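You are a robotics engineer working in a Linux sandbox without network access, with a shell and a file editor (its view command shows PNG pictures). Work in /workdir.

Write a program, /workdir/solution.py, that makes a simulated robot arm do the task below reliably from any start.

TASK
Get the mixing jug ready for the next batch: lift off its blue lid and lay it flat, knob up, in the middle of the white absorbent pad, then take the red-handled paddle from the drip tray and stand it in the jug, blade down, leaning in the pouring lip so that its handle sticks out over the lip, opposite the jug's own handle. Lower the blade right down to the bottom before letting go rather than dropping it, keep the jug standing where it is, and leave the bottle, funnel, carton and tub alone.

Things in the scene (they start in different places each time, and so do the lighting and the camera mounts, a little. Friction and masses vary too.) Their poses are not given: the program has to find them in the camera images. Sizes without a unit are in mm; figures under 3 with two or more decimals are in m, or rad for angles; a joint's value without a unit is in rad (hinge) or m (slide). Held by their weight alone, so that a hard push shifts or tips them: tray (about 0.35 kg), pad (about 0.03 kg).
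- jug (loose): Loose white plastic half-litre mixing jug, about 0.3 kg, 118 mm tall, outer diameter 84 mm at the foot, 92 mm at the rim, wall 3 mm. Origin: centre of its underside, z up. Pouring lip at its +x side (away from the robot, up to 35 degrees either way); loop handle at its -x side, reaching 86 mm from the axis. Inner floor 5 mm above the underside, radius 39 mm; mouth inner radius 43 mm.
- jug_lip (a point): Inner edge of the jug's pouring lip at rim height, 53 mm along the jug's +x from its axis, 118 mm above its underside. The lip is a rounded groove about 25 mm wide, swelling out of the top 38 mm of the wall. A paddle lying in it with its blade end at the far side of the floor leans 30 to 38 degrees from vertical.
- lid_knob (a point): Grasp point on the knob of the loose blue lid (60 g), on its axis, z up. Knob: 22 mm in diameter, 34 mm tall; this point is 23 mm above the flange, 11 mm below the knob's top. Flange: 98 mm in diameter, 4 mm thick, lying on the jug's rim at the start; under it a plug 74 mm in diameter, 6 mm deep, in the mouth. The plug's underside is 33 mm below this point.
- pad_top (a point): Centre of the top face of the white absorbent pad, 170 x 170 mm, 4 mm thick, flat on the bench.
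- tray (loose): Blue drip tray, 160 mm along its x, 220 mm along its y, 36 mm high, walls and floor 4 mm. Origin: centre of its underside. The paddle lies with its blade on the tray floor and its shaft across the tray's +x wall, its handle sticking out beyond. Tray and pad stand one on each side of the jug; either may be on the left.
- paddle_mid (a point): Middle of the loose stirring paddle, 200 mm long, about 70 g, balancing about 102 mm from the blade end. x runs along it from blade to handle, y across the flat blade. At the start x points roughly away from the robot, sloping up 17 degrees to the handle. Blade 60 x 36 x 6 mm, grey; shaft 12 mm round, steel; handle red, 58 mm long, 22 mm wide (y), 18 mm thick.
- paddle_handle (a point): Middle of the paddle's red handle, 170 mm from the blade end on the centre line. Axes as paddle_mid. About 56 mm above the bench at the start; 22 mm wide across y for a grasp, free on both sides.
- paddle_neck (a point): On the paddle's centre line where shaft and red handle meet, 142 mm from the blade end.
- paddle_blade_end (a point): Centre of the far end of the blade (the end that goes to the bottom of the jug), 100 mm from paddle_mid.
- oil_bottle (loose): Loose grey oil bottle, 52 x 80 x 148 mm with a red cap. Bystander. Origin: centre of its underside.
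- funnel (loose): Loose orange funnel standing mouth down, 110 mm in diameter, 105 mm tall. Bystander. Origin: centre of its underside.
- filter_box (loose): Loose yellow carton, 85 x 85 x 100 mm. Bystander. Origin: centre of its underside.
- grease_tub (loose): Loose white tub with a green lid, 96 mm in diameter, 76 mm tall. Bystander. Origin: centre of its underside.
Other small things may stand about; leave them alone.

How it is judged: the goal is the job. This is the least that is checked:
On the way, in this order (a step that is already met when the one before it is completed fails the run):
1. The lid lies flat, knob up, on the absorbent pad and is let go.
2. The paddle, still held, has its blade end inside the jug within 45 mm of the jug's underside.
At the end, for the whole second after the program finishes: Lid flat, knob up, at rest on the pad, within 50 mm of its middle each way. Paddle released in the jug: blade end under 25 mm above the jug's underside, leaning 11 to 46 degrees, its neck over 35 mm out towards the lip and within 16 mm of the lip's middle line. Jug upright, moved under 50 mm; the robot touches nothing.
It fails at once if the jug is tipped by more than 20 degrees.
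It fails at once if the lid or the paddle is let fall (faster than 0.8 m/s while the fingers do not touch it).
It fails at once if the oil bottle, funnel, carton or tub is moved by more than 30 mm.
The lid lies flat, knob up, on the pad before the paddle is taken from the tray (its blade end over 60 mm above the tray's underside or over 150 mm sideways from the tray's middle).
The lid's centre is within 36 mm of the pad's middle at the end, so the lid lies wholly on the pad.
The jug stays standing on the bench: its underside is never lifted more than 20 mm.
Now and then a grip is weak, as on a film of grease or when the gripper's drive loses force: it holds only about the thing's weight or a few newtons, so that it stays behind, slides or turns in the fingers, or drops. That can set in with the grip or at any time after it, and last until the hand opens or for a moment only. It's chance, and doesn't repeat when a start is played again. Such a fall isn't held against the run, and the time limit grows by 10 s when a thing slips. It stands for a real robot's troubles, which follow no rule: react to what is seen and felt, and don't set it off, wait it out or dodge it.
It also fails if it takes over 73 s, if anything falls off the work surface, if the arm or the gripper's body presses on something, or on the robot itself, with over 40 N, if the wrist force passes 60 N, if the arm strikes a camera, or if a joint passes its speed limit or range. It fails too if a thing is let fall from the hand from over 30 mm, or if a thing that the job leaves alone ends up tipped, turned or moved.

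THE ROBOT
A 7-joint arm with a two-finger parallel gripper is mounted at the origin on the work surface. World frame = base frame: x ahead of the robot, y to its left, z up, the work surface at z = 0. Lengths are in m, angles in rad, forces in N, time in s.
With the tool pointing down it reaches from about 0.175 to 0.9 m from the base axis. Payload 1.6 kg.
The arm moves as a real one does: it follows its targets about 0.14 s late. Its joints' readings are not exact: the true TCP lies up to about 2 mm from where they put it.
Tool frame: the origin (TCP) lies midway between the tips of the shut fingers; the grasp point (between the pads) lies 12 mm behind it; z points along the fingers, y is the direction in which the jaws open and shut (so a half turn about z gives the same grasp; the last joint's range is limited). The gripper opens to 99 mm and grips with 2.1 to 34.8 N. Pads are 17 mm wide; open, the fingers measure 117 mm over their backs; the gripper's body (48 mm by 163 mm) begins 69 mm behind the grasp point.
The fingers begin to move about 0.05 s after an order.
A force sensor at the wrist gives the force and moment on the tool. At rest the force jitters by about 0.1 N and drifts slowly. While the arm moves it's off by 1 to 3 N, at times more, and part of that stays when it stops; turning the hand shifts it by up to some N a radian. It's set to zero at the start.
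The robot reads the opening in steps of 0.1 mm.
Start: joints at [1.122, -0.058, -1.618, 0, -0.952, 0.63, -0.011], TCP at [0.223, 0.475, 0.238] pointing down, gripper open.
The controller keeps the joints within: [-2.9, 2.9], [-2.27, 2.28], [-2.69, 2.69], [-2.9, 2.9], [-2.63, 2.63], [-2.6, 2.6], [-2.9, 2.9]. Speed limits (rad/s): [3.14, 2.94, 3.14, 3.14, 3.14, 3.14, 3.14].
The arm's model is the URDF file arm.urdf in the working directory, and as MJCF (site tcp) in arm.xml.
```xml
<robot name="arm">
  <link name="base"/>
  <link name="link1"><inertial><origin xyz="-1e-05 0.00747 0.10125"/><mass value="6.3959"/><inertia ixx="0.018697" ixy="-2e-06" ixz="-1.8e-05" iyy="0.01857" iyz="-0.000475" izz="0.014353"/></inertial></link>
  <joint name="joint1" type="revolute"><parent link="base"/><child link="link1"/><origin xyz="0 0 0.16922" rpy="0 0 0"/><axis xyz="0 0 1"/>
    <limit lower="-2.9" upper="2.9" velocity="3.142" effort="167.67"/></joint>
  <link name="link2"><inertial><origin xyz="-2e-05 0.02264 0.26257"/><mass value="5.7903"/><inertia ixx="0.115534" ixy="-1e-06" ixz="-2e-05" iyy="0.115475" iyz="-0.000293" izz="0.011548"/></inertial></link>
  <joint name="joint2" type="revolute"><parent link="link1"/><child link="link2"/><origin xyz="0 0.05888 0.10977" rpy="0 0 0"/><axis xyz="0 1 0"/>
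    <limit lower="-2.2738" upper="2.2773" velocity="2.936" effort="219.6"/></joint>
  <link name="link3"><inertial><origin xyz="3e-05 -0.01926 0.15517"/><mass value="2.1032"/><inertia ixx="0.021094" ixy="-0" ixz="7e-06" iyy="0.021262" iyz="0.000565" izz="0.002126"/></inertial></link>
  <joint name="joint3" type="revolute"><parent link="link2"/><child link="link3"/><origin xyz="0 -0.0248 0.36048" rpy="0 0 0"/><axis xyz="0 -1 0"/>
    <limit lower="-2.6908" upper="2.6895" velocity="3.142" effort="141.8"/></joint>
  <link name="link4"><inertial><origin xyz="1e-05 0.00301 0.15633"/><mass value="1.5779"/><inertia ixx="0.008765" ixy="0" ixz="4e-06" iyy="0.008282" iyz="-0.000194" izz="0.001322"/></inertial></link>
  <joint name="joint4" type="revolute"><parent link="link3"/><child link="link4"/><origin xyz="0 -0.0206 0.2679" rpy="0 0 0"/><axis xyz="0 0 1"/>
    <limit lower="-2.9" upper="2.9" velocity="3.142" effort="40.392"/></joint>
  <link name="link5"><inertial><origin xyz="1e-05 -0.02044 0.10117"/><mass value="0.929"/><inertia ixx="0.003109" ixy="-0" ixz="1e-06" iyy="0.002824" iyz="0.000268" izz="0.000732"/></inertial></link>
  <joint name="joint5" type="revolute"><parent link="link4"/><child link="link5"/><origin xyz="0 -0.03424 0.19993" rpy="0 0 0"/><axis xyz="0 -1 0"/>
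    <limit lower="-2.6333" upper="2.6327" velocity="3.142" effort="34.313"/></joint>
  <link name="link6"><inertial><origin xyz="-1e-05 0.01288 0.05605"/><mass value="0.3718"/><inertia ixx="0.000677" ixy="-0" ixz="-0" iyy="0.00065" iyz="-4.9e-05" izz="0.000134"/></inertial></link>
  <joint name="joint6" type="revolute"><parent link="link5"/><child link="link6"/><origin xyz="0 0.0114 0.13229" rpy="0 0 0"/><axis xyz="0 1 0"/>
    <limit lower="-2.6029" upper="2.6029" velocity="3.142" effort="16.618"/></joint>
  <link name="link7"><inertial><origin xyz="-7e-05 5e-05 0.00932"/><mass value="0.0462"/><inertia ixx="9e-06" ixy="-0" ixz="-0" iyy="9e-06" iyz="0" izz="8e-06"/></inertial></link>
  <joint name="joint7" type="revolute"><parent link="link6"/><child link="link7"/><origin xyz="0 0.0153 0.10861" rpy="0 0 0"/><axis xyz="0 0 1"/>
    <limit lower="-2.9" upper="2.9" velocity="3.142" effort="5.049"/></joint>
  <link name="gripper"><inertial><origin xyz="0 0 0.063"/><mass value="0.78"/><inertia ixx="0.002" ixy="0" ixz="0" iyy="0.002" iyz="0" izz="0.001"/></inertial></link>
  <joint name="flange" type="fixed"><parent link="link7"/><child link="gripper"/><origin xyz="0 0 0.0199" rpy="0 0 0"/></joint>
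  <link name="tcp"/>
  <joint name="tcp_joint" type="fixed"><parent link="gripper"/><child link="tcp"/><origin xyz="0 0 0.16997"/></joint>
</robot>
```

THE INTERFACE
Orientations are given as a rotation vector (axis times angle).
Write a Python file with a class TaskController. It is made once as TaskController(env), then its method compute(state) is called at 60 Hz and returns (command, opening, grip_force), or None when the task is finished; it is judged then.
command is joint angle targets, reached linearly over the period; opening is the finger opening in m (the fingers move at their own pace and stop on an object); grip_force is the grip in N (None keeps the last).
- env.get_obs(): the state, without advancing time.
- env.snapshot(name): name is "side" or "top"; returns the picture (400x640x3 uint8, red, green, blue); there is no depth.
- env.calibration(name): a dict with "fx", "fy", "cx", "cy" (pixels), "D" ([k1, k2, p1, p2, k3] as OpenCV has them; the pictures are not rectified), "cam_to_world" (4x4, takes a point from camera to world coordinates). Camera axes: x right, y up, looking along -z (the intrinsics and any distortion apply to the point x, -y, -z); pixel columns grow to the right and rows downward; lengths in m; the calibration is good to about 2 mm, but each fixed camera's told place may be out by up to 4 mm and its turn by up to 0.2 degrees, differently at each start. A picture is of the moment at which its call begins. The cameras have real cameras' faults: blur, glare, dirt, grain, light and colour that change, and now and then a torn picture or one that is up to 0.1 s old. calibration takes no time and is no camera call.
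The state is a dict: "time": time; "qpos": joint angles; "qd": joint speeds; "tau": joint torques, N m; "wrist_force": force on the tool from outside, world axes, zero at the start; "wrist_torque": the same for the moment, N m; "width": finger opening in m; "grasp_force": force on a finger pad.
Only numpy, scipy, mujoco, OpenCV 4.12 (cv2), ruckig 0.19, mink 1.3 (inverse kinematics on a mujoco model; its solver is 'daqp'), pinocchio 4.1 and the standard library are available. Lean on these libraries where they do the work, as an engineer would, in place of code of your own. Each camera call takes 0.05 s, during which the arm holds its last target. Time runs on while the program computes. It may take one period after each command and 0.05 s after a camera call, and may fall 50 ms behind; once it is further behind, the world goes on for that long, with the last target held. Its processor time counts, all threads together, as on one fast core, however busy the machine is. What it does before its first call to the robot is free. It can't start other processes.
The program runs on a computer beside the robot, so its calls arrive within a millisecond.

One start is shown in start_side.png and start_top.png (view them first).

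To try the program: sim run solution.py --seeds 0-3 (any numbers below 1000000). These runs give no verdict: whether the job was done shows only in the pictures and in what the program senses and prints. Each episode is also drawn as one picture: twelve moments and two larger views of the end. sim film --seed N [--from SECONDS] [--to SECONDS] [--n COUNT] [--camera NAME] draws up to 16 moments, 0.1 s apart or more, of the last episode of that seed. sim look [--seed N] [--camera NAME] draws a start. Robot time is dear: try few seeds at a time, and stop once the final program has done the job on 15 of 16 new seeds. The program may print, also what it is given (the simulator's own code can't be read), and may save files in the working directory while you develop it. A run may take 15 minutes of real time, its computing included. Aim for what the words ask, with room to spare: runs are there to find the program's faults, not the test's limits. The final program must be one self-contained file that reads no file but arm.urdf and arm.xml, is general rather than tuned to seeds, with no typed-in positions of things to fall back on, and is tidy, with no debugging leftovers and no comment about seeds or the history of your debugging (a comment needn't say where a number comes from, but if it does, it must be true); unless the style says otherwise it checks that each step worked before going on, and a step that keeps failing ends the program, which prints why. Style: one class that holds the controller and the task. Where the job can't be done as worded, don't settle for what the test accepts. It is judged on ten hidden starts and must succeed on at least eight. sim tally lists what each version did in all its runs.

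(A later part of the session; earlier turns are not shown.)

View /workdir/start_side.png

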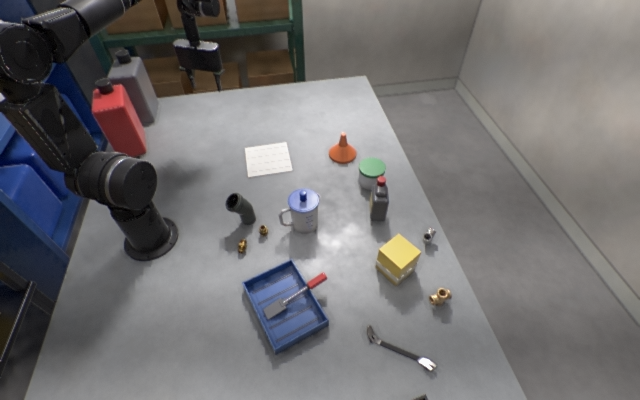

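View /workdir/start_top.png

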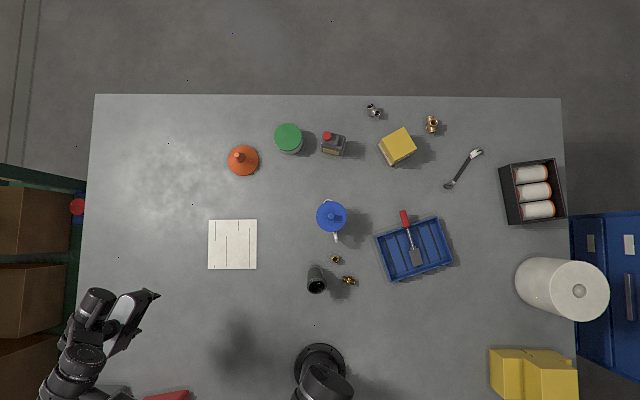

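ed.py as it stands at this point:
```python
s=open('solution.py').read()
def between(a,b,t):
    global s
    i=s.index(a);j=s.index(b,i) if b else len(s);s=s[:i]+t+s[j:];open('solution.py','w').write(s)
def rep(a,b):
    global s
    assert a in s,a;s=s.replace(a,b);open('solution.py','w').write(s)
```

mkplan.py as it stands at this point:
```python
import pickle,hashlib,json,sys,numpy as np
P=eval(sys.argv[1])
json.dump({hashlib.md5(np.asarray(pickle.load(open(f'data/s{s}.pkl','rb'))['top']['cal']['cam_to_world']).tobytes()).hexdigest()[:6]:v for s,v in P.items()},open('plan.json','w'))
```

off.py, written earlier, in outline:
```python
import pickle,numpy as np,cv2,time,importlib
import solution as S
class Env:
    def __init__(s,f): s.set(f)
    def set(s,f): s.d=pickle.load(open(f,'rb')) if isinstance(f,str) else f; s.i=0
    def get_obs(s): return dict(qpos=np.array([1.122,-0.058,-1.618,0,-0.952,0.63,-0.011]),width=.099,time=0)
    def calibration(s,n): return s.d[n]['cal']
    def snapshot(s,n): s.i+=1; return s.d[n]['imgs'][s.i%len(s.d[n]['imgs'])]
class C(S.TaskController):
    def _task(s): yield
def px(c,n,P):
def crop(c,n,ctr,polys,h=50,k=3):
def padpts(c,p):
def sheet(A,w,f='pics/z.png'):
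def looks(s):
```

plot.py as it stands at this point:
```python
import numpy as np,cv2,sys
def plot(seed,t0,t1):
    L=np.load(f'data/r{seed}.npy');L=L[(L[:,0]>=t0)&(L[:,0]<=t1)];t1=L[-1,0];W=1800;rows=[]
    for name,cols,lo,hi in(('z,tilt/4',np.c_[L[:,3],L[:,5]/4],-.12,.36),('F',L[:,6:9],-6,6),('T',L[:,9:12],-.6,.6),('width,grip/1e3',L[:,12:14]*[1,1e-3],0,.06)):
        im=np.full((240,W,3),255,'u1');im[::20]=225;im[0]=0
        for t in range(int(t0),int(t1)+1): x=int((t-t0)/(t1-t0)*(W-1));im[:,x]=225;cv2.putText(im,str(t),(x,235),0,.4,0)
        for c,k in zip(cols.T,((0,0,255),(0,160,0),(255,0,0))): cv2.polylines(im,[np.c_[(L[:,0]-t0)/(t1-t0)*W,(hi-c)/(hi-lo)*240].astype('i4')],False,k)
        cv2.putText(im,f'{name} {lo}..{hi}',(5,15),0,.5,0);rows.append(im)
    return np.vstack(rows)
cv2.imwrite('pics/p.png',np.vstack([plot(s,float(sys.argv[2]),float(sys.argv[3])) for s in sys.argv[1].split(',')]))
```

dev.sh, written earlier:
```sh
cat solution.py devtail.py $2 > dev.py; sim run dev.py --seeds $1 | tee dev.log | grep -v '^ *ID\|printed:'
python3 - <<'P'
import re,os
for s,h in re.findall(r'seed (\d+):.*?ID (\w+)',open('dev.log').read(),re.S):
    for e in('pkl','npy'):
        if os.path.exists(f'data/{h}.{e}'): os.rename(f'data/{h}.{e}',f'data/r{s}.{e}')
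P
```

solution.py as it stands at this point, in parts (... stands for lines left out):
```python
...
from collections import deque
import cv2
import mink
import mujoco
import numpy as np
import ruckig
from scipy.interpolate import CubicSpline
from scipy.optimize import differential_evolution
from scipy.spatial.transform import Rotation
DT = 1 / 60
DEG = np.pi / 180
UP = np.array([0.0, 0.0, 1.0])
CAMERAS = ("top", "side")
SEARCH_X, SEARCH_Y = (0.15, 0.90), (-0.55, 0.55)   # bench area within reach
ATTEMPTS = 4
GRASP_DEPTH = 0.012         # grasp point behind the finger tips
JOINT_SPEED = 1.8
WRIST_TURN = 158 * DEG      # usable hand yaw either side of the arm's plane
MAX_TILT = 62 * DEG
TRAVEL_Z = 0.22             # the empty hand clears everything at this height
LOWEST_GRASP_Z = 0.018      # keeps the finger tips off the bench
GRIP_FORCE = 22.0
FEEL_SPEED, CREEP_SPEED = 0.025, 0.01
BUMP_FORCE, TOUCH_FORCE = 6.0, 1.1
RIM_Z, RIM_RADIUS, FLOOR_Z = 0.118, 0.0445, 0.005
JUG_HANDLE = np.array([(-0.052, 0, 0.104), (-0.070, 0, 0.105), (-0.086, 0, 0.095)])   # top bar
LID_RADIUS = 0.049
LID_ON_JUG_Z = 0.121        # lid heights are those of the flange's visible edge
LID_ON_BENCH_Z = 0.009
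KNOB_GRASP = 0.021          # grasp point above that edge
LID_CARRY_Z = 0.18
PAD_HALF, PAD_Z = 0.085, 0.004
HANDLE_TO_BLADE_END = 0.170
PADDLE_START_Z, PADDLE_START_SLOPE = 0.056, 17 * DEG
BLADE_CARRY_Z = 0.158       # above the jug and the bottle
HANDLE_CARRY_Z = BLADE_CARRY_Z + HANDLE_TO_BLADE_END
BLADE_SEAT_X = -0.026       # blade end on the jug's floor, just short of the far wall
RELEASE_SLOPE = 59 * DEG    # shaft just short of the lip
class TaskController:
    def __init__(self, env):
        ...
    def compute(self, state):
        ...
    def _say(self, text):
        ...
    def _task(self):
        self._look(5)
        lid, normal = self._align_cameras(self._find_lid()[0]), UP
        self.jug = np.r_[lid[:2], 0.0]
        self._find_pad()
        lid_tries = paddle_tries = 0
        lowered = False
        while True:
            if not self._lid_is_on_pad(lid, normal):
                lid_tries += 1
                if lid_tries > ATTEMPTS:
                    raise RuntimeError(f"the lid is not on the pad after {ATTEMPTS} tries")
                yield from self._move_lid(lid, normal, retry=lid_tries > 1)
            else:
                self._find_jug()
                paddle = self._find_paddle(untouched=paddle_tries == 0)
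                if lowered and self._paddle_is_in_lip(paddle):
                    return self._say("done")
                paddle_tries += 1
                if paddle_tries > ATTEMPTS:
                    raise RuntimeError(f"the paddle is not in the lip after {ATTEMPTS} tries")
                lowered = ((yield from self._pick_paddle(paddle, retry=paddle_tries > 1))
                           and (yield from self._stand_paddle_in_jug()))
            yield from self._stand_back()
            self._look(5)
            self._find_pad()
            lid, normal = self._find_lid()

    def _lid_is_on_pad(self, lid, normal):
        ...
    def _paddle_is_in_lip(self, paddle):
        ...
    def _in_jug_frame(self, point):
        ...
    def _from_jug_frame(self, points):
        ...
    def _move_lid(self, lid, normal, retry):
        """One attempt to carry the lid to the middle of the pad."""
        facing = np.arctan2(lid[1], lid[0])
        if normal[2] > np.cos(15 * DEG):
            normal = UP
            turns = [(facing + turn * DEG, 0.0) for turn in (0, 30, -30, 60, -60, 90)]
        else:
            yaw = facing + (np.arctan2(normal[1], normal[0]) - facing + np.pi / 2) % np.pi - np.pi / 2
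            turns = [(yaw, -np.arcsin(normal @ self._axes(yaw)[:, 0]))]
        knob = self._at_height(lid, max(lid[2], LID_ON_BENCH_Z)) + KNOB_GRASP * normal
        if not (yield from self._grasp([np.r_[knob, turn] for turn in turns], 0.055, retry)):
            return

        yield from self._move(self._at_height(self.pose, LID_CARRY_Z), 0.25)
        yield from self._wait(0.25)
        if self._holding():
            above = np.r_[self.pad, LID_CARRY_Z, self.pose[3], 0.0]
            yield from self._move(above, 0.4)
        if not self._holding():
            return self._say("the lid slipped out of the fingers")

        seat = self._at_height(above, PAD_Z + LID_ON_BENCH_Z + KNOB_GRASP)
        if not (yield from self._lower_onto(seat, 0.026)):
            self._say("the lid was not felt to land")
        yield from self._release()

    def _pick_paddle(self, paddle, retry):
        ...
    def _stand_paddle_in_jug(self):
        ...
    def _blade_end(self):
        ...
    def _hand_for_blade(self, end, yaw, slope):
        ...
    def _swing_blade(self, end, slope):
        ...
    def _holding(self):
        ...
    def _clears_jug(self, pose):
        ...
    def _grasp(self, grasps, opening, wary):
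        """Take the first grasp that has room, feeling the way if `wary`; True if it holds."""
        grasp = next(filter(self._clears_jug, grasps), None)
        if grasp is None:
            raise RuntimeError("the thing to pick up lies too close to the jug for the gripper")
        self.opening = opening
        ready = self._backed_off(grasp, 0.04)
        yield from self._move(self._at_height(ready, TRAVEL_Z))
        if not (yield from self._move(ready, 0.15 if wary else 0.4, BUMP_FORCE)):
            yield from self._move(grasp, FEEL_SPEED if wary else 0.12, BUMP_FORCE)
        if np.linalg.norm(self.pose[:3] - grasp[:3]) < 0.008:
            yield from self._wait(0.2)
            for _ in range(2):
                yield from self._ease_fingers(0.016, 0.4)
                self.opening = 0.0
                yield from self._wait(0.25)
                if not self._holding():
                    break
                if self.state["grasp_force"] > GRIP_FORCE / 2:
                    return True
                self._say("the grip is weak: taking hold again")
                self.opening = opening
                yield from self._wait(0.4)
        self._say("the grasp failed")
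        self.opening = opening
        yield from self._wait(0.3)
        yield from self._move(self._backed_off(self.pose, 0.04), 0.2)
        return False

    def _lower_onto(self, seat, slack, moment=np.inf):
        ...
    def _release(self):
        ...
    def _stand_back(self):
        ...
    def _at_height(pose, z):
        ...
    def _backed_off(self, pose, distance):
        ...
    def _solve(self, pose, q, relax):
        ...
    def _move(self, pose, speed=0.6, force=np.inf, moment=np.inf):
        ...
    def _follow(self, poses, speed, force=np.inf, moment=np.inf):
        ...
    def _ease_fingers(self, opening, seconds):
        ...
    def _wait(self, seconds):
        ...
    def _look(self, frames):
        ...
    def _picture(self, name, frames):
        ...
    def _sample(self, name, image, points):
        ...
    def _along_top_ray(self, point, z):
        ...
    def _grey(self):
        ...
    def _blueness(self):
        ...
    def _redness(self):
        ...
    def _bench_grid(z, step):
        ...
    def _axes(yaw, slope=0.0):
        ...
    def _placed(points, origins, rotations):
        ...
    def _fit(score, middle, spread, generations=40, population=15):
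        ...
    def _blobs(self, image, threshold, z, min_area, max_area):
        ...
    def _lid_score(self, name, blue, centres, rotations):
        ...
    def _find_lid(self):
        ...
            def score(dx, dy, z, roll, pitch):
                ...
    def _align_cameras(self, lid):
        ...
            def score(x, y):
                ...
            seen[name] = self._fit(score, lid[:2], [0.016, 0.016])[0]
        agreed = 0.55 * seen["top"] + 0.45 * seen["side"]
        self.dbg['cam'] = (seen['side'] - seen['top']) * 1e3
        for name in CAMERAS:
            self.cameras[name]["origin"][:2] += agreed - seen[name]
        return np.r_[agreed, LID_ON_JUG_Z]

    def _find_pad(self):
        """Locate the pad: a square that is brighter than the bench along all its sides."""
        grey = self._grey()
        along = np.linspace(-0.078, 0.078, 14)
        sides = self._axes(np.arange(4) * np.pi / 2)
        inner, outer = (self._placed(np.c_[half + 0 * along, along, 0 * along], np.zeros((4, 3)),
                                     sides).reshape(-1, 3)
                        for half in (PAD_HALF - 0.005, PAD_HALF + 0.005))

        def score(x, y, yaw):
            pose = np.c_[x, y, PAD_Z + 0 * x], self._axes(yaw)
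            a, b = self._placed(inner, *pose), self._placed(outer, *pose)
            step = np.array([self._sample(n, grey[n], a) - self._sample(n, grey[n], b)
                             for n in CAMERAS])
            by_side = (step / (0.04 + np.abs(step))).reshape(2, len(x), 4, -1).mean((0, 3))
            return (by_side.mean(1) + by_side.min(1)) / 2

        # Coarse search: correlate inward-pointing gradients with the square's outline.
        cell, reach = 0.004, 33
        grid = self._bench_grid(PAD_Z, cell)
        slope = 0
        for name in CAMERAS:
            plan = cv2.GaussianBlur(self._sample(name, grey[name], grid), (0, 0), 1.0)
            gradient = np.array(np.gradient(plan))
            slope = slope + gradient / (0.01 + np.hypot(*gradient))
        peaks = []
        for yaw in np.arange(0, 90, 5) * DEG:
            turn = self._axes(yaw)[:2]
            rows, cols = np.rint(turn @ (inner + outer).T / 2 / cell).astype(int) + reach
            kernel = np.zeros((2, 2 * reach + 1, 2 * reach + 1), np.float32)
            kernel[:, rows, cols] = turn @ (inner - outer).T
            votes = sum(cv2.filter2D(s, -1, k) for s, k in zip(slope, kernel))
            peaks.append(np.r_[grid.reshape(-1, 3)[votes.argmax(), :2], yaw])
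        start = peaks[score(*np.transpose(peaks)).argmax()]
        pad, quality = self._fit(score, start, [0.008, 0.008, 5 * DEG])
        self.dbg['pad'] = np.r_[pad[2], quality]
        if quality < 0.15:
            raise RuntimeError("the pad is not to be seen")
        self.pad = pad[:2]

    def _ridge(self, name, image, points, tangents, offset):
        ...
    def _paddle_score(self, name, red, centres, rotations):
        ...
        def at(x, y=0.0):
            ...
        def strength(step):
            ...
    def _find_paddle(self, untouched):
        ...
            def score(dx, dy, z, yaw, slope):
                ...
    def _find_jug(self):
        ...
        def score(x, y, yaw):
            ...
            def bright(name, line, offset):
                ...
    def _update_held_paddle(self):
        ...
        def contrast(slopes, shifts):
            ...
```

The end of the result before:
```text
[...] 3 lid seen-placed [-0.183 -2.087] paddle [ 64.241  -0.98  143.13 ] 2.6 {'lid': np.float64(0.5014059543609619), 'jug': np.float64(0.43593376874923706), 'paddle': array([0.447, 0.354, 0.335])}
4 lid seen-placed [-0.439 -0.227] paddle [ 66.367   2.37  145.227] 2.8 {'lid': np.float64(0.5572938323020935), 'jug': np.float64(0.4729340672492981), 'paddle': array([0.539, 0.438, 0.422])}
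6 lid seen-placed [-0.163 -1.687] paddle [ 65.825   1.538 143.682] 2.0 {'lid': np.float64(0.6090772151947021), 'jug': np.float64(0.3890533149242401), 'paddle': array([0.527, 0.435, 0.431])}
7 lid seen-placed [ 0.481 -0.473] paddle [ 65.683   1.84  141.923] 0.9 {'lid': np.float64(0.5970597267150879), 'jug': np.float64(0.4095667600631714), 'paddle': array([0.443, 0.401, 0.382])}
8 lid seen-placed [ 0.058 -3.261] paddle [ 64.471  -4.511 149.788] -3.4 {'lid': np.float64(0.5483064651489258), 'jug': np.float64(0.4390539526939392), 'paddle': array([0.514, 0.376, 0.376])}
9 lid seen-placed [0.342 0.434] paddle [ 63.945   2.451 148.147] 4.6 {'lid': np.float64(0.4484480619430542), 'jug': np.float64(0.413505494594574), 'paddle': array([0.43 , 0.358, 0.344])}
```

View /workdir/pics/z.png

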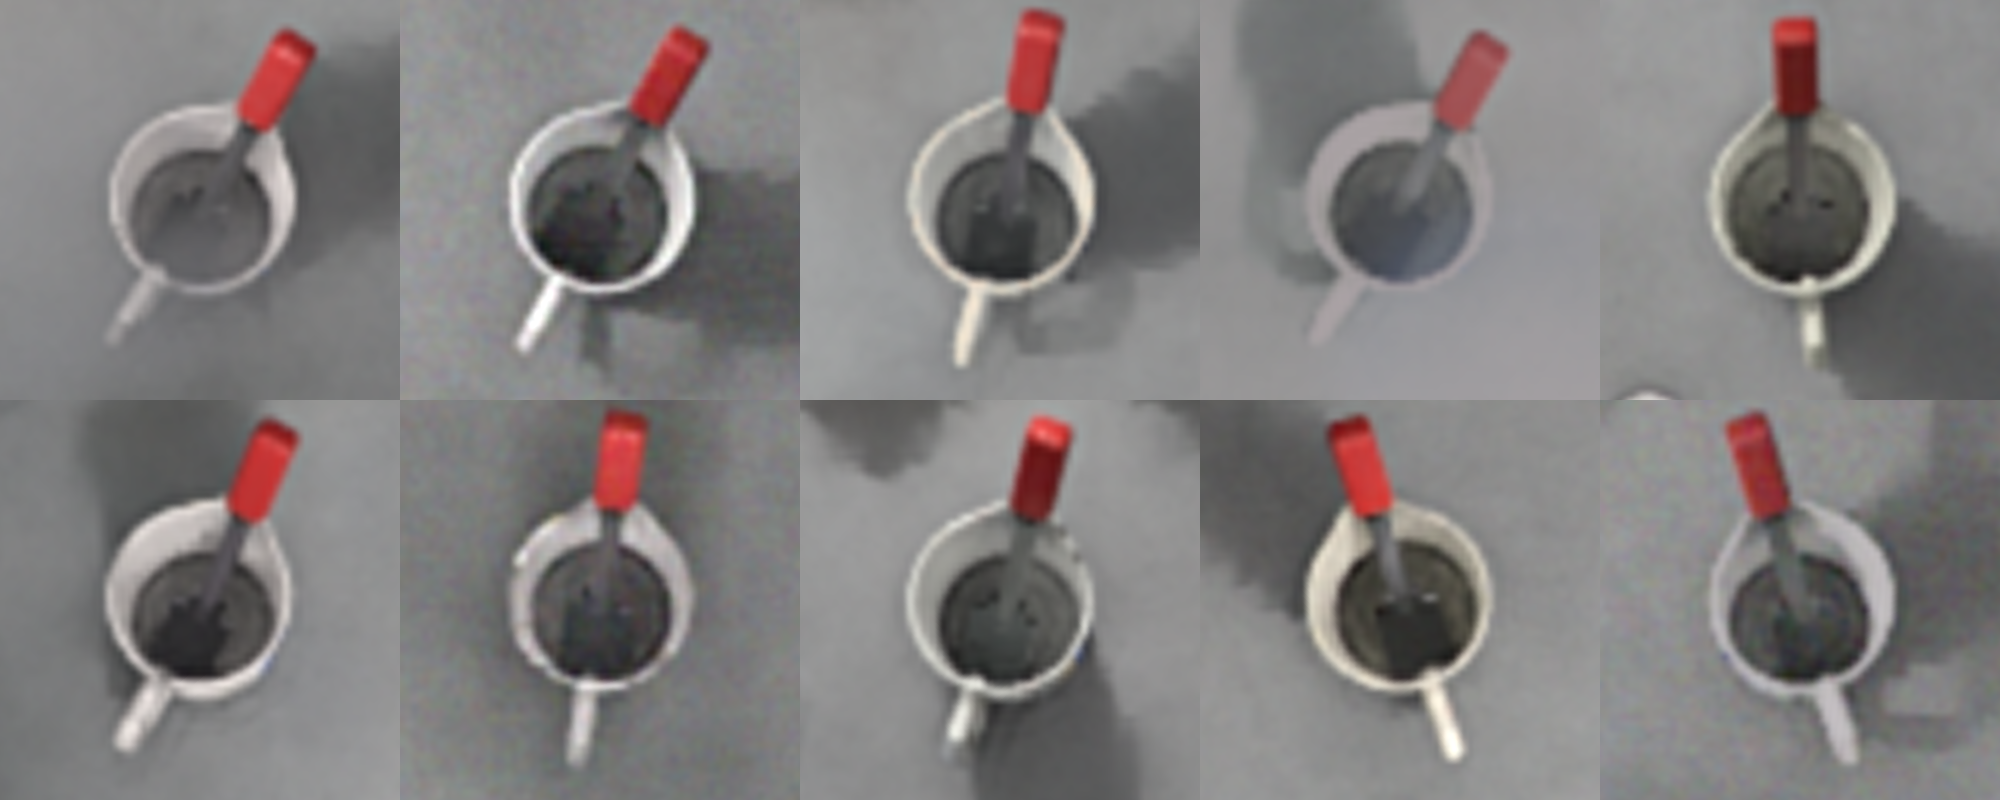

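```bash
cd /workdir; python3 - <<'E'
from ed import *
rep('''        while True:
            if not self._lid''','''        while True:
            laid = None
            if not self._lid''')
rep("                yield from self._move_lid(","                laid = yield from self._move_lid(")
rep('''            self._look(5)
            self._find_pad()
''','''            self._look(5)
            if laid is not None:
                self._trim_cameras(laid)
            self._find_pad()
''')
rep('"""One attempt to carry the lid to the middle of the pad."""','"""Carry the lid to the middle of the pad; the hand pose at which it landed, or None."""')
rep('''0.055, retry)):
            return
''','''0.055, retry)):
            return None
''')
rep('''            return self._say("the lid slipped out of the fingers")
''','''            self._say("the lid slipped out of the fingers")
            return None
''')
rep('''        if not (yield from self._lower_onto(seat, 0.026)):
            self._say("the lid was not felt to land")
        yield from self._release()
''','''        landed = yield from self._lower_onto(seat, 0.026)
        if not landed:
            self._say("the lid was not felt to land")
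        yield from self._release()
        return seat if landed else None
''')
rep('''                    return self._say("done")
''','''                    self._say("done")
                    return
''')
rep("    def _find_pad(",'''    def _trim_cameras(self, laid):
        """Correct the cameras across the jaws, which centred the lid at the hand pose `laid`."""
        across = self._axes(laid[3])[:, 1]
        error = (self._find_lid()[0] - laid[:3]) @ across
        if abs(error) < 0.007:
            self.jug = self.jug - np.r_[error * across[:2], 0.0]
            for camera in self.cameras.values():
                camera["origin"] -= error * across

    def _find_pad(''')
rep("            for _ in range(2):\n                yield from self._ease","            for _ in range(ATTEMPTS):\n                yield from self._ease")
E
python3 mkplan.py "{10:[1,'drop',1.45,1.8],12:[2,'drop',0.8,1.2],13:[2,'drop',2.1,2.5],14:[2,'drop',3.4,3.8],17:[2,'loose',0.3,1.5],20:[2,'loose',0.3,99]}"; bash dev.sh 10,12,13,14,17,20 faults.py
```

```text
seed 10: ran (42.59 s, 2.44 s of it while the program computed)
  peaks (forces smoothed over 0.04 s; joint_speed as a share of its limit): {'wrist_N': 5.14, 'joint_speed': 0.5}
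    [ 0.0 s] lid: 287 mm from the pad's middle, 121 mm up, 0 deg from level
          plan [1, 'drop', 1.45, 1.8]
    [ 6.0 s] the lid slipped out of the fingers
    [ 8.5 s] lid: 150 mm from the pad's middle, 8 mm up, 3 deg from level
          lowered True 4.5 t 19.2 0.02145 22.0
    [23.1 s] lid: 3 mm from the pad's middle, 11 mm up, 1 deg from level
    [23.1 s] jug: 1.3 mm from where it was last seen, lip at -24.3 deg
          held [-1.0358 -2.3181  0.9796 -0.7555]
          lowered True 1.7 t 33.7 0.02189 21.8
    [39.6 s] lid: 3 mm from the pad's middle, 10 mm up, 2 deg from level
    [39.6 s] jug: 0.7 mm from where it was last seen, lip at -25.4 deg
    [39.6 s] paddle's handle: 67 mm out, 2 mm off the lip's line, 147 mm up, leaning 39 deg
    [39.6 s] done
seed 12: ran (43.86 s, 3.52 s of it while the program computed)
  peaks (forces smoothed over 0.04 s; joint_speed as a share of its limit): {'wrist_N': 8.71, 'joint_speed': 0.53}
    [ 0.0 s] lid: 368 mm from the pad's middle, 121 mm up, 0 deg from level
          plan [2, 'drop', 0.8, 1.2]
          lowered True 0.1 t 9.1 0.02145 22.0
    [13.2 s] lid: 3 mm from the pad's middle, 11 mm up, 1 deg from level
    [13.2 s] jug: 1.6 mm from where it was last seen, lip at -20.9 deg
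    [20.3 s] the paddle slipped out of the fingers
    [22.1 s] lid: 3 mm from the pad's middle, 11 mm up, 2 deg from level
    [22.1 s] jug: 0.1 mm from where it was last seen, lip at -20.9 deg
          held [1.9147 1.3208 0.5224 4.36  ]
          lowered True 1.4 t 35.1 0.02189 21.9
    [40.8 s] lid: 3 mm from the pad's middle, 10 mm up, 1 deg from level
    [40.8 s] jug: 0.5 mm from where it was last seen, lip at -20.2 deg
    [40.8 s] paddle's handle: 63 mm out, -2 mm off the lip's line, 148 mm up, leaning 40 deg
    [40.8 s] done
seed 13: ran (49.56 s, 5.97 s of it while the program computed)
  peaks (forces smoothed over 0.04 s; joint_speed as a share of its limit): {'wrist_N': 36.13, 'joint_speed': 0.56}
    [ 0.0 s] lid: 370 mm from the pad's middle, 121 mm up, 0 deg from level
          plan [2, 'drop', 2.1, 2.5]
          lowered True -0.1 t 9.3 0.02145 22.0
    [13.3 s] lid: 1 mm from the pad's middle, 13 mm up, 1 deg from level
    [13.3 s] jug: 1.0 mm from where it was last seen, lip at -16.6 deg
    [20.5 s] the paddle slipped out of the fingers
    [22.3 s] lid: 0 mm from the pad's middle, 13 mm up, 0 deg from level
    [22.3 s] jug: 0.4 mm from where it was last seen, lip at -16.4 deg
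    [26.8 s] the grasp failed
    [30.3 s] lid: 1 mm from the pad's middle, 14 mm up, 1 deg from level
    [30.3 s] jug: 0.1 mm from where it was last seen, lip at -16.4 deg
    [34.7 s] the grasp failed
    [38.1 s] lid: 1 mm from the pad's middle, 13 mm up, 0 deg from level
    [38.1 s] jug: 0.1 mm from where it was last seen, lip at -16.8 deg
    [42.7 s] the grasp failed
    [46.1 s] lid: 1 mm from the pad's middle, 14 mm up, 1 deg from level
    [46.1 s] jug: 0.1 mm from where it was last seen, lip at -16.3 deg
    [46.1 s] giving up: the paddle is not in the lip after 4 tries
seed 14: ran (68.53 s, 4.85 s of it while the program computed)
  peaks (forces smoothed over 0.04 s; joint_speed as a share of its limit): {'wrist_N': 10.2, 'joint_speed': 0.56}
    [ 0.0 s] lid: 295 mm from the pad's middle, 121 mm up, 0 deg from level
          plan [2, 'drop', 3.4, 3.8]
          lowered True -0.0 t 9.1 0.02145 22.0
    [13.0 s] lid: 1 mm from the pad's middle, 14 mm up, 1 deg from level
    [13.0 s] jug: 1.1 mm from where it was last seen, lip at 25.6 deg
    [21.3 s] the paddle slipped out of the fingers
    [23.2 s] lid: 0 mm from the pad's middle, 14 mm up, 0 deg from level
    [23.2 s] jug: 1.7 mm from where it was last seen, lip at 23.5 deg
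    [34.1 s] the paddle has turned -5 deg in the fingers
          held [ -5.0948   4.1089   0.9485 -19.1894]
          held [0.4136 0.3934 0.9167 0.8337]
          lowered True 11.0 t 38.0 0.02189 21.9
    [44.0 s] lid: 1 mm from the pad's middle, 14 mm up, 0 deg from level
    [44.0 s] jug: 0.6 mm from where it was last seen, lip at 25.1 deg
    [44.0 s] paddle's handle: 64 mm out, -1 mm off the lip's line, 149 mm up, leaning 56 deg
    [52.5 s] the paddle has turned 21 deg in the fingers
          held [21.1018  2.2796  0.5814 59.0777]
          held [-0.978  -2.2138  0.8017 -0.6882]
          lowered False 40.3 t 55.3 0.02189 21.9
    [55.3 s] the blade was not felt to reach the jug's floor
          held [-0.7446 -1.3398  0.7972 -0.8694]
          lowered True 1.2 t 59.9 0.02189 21.9
    [65.5 s] lid: 0 mm from the pad's middle, 14 mm up, 2 deg from level
    [65.5 s] jug: 6.1 mm from where it was last seen, lip at 25.0 deg
    [65.5 s] paddle's handle: 64 mm out, 1 mm off the lip's line, 149 mm up, leaning 39 deg
    [65.5 s] done
seed 17: ran (34.43 s, 2.12 s of it while the program computed)
  peaks (forces smoothed over 0.04 s; joint_speed as a share of its limit): {'wrist_N': 8.97, 'joint_speed': 0.55}
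    [ 0.0 s] lid: 282 mm from the pad's middle, 121 mm up, 0 deg from level
          plan [2, 'loose', 0.3, 1.5]
          lowered True 2.8 t 8.7 0.02145 22.0
    [12.7 s] lid: 2 mm from the pad's middle, 11 mm up, 0 deg from level
    [12.7 s] jug: 1.5 mm from where it was last seen, lip at -8.9 deg
    [17.1 s] the grip is weak: taking hold again
          held [-1.1217 -0.9579  0.9471 -2.3702]
          lowered True -0.8 t 24.7 0.02189 22.0
    [31.5 s] lid: 2 mm from the pad's middle, 10 mm up, 0 deg from level
    [31.5 s] jug: 0.5 mm from where it was last seen, lip at -9.3 deg
    [31.5 s] paddle's handle: 65 mm out, -0 mm off the lip's line, 147 mm up, leaning 36 deg
    [31.5 s] done
seed 20: ran (34.23 s, 2.23 s of it while the program computed)
  peaks (forces smoothed over 0.04 s; joint_speed as a share of its limit): {'wrist_N': 8.92, 'joint_speed': 0.57}
    [ 0.0 s] lid: 303 mm from the pad's middle, 121 mm up, 0 deg from level
          plan [2, 'loose', 0.3, 99]
          lowered True 0.2 t 9.0 0.02145 22.0
    [12.0 s] lid: 5 mm from the pad's middle, 12 mm up, 0 deg from level
    [12.0 s] jug: 1.8 mm from where it was last seen, lip at 1.4 deg
    [20.4 s] the paddle has turned 37 deg in the fingers
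          held [ 37.4834  -4.1091   0.5136 106.7111]
          held [-0.7536 -0.6233  0.8869 -1.6127]
          lowered True 3.3 t 25.5 0.022000000000000002 2.1
    [31.3 s] lid: 5 mm from the pad's middle, 12 mm up, 0 deg from level
    [31.3 s] jug: 0.7 mm from where it was last seen, lip at 1.8 deg
    [31.3 s] paddle's handle: 66 mm out, 1 mm off the lip's line, 142 mm up, leaning 38 deg
    [31.3 s] done
seed 10 drawn, picture: /workdir/pics/film_42_10.png
seed 12 drawn, picture: /workdir/pics/film_42_12.png
seed 13 drawn, picture: /workdir/pics/film_42_13.png
seed 14 drawn, picture: /workdir/pics/film_42_14.png
seed 17 drawn, picture: /workdir/pics/film_42_17.png
seed 20 drawn, picture: /workdir/pics/film_42_20.png
6 run
```

```bash
cd /workdir; cat > pv.py <<'E'
from off import *
import sys
A=[]
for s in sys.argv[1].split(','):
  for c in [c for c in looks(s) if c.kind=='look'][2:4]:
    p=c._find_paddle(False);print(s,round(c.t,1),p[:3],p[3:]*57.3,c.dbg['paddle'],'jug',c.jug);P=padpts(c,p)
    A+=[crop(c,n,P[4],[P],55,4) for n in S.CAMERAS]
sheet(A,4)
E
python3 pv.py 13,14; python3 plot.py 13 23 28
```

View /workdir/pics/z.png

View /workdir/pics/p.png

```text
13 22.3 [0.721 0.023 0.012] [-51.356  -3.988] [0.538 0.44  0.412] jug [ 0.569  0.037 -0.29 ]
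13 30.3 [0.719 0.021 0.014] [-55.4     0.709] [0.544 0.443 0.416] jug [ 0.569  0.037 -0.286]
14 23.2 [ 0.545 -0.068  0.162] [252.698  54.673] [0.465 0.433 0.423] jug [ 0.565 -0.014  0.446]
14 44.0 [0.622 0.013 0.149] [19.688 33.635] [0.483 0.433 0.433] jug [ 0.564 -0.013  0.411]
```

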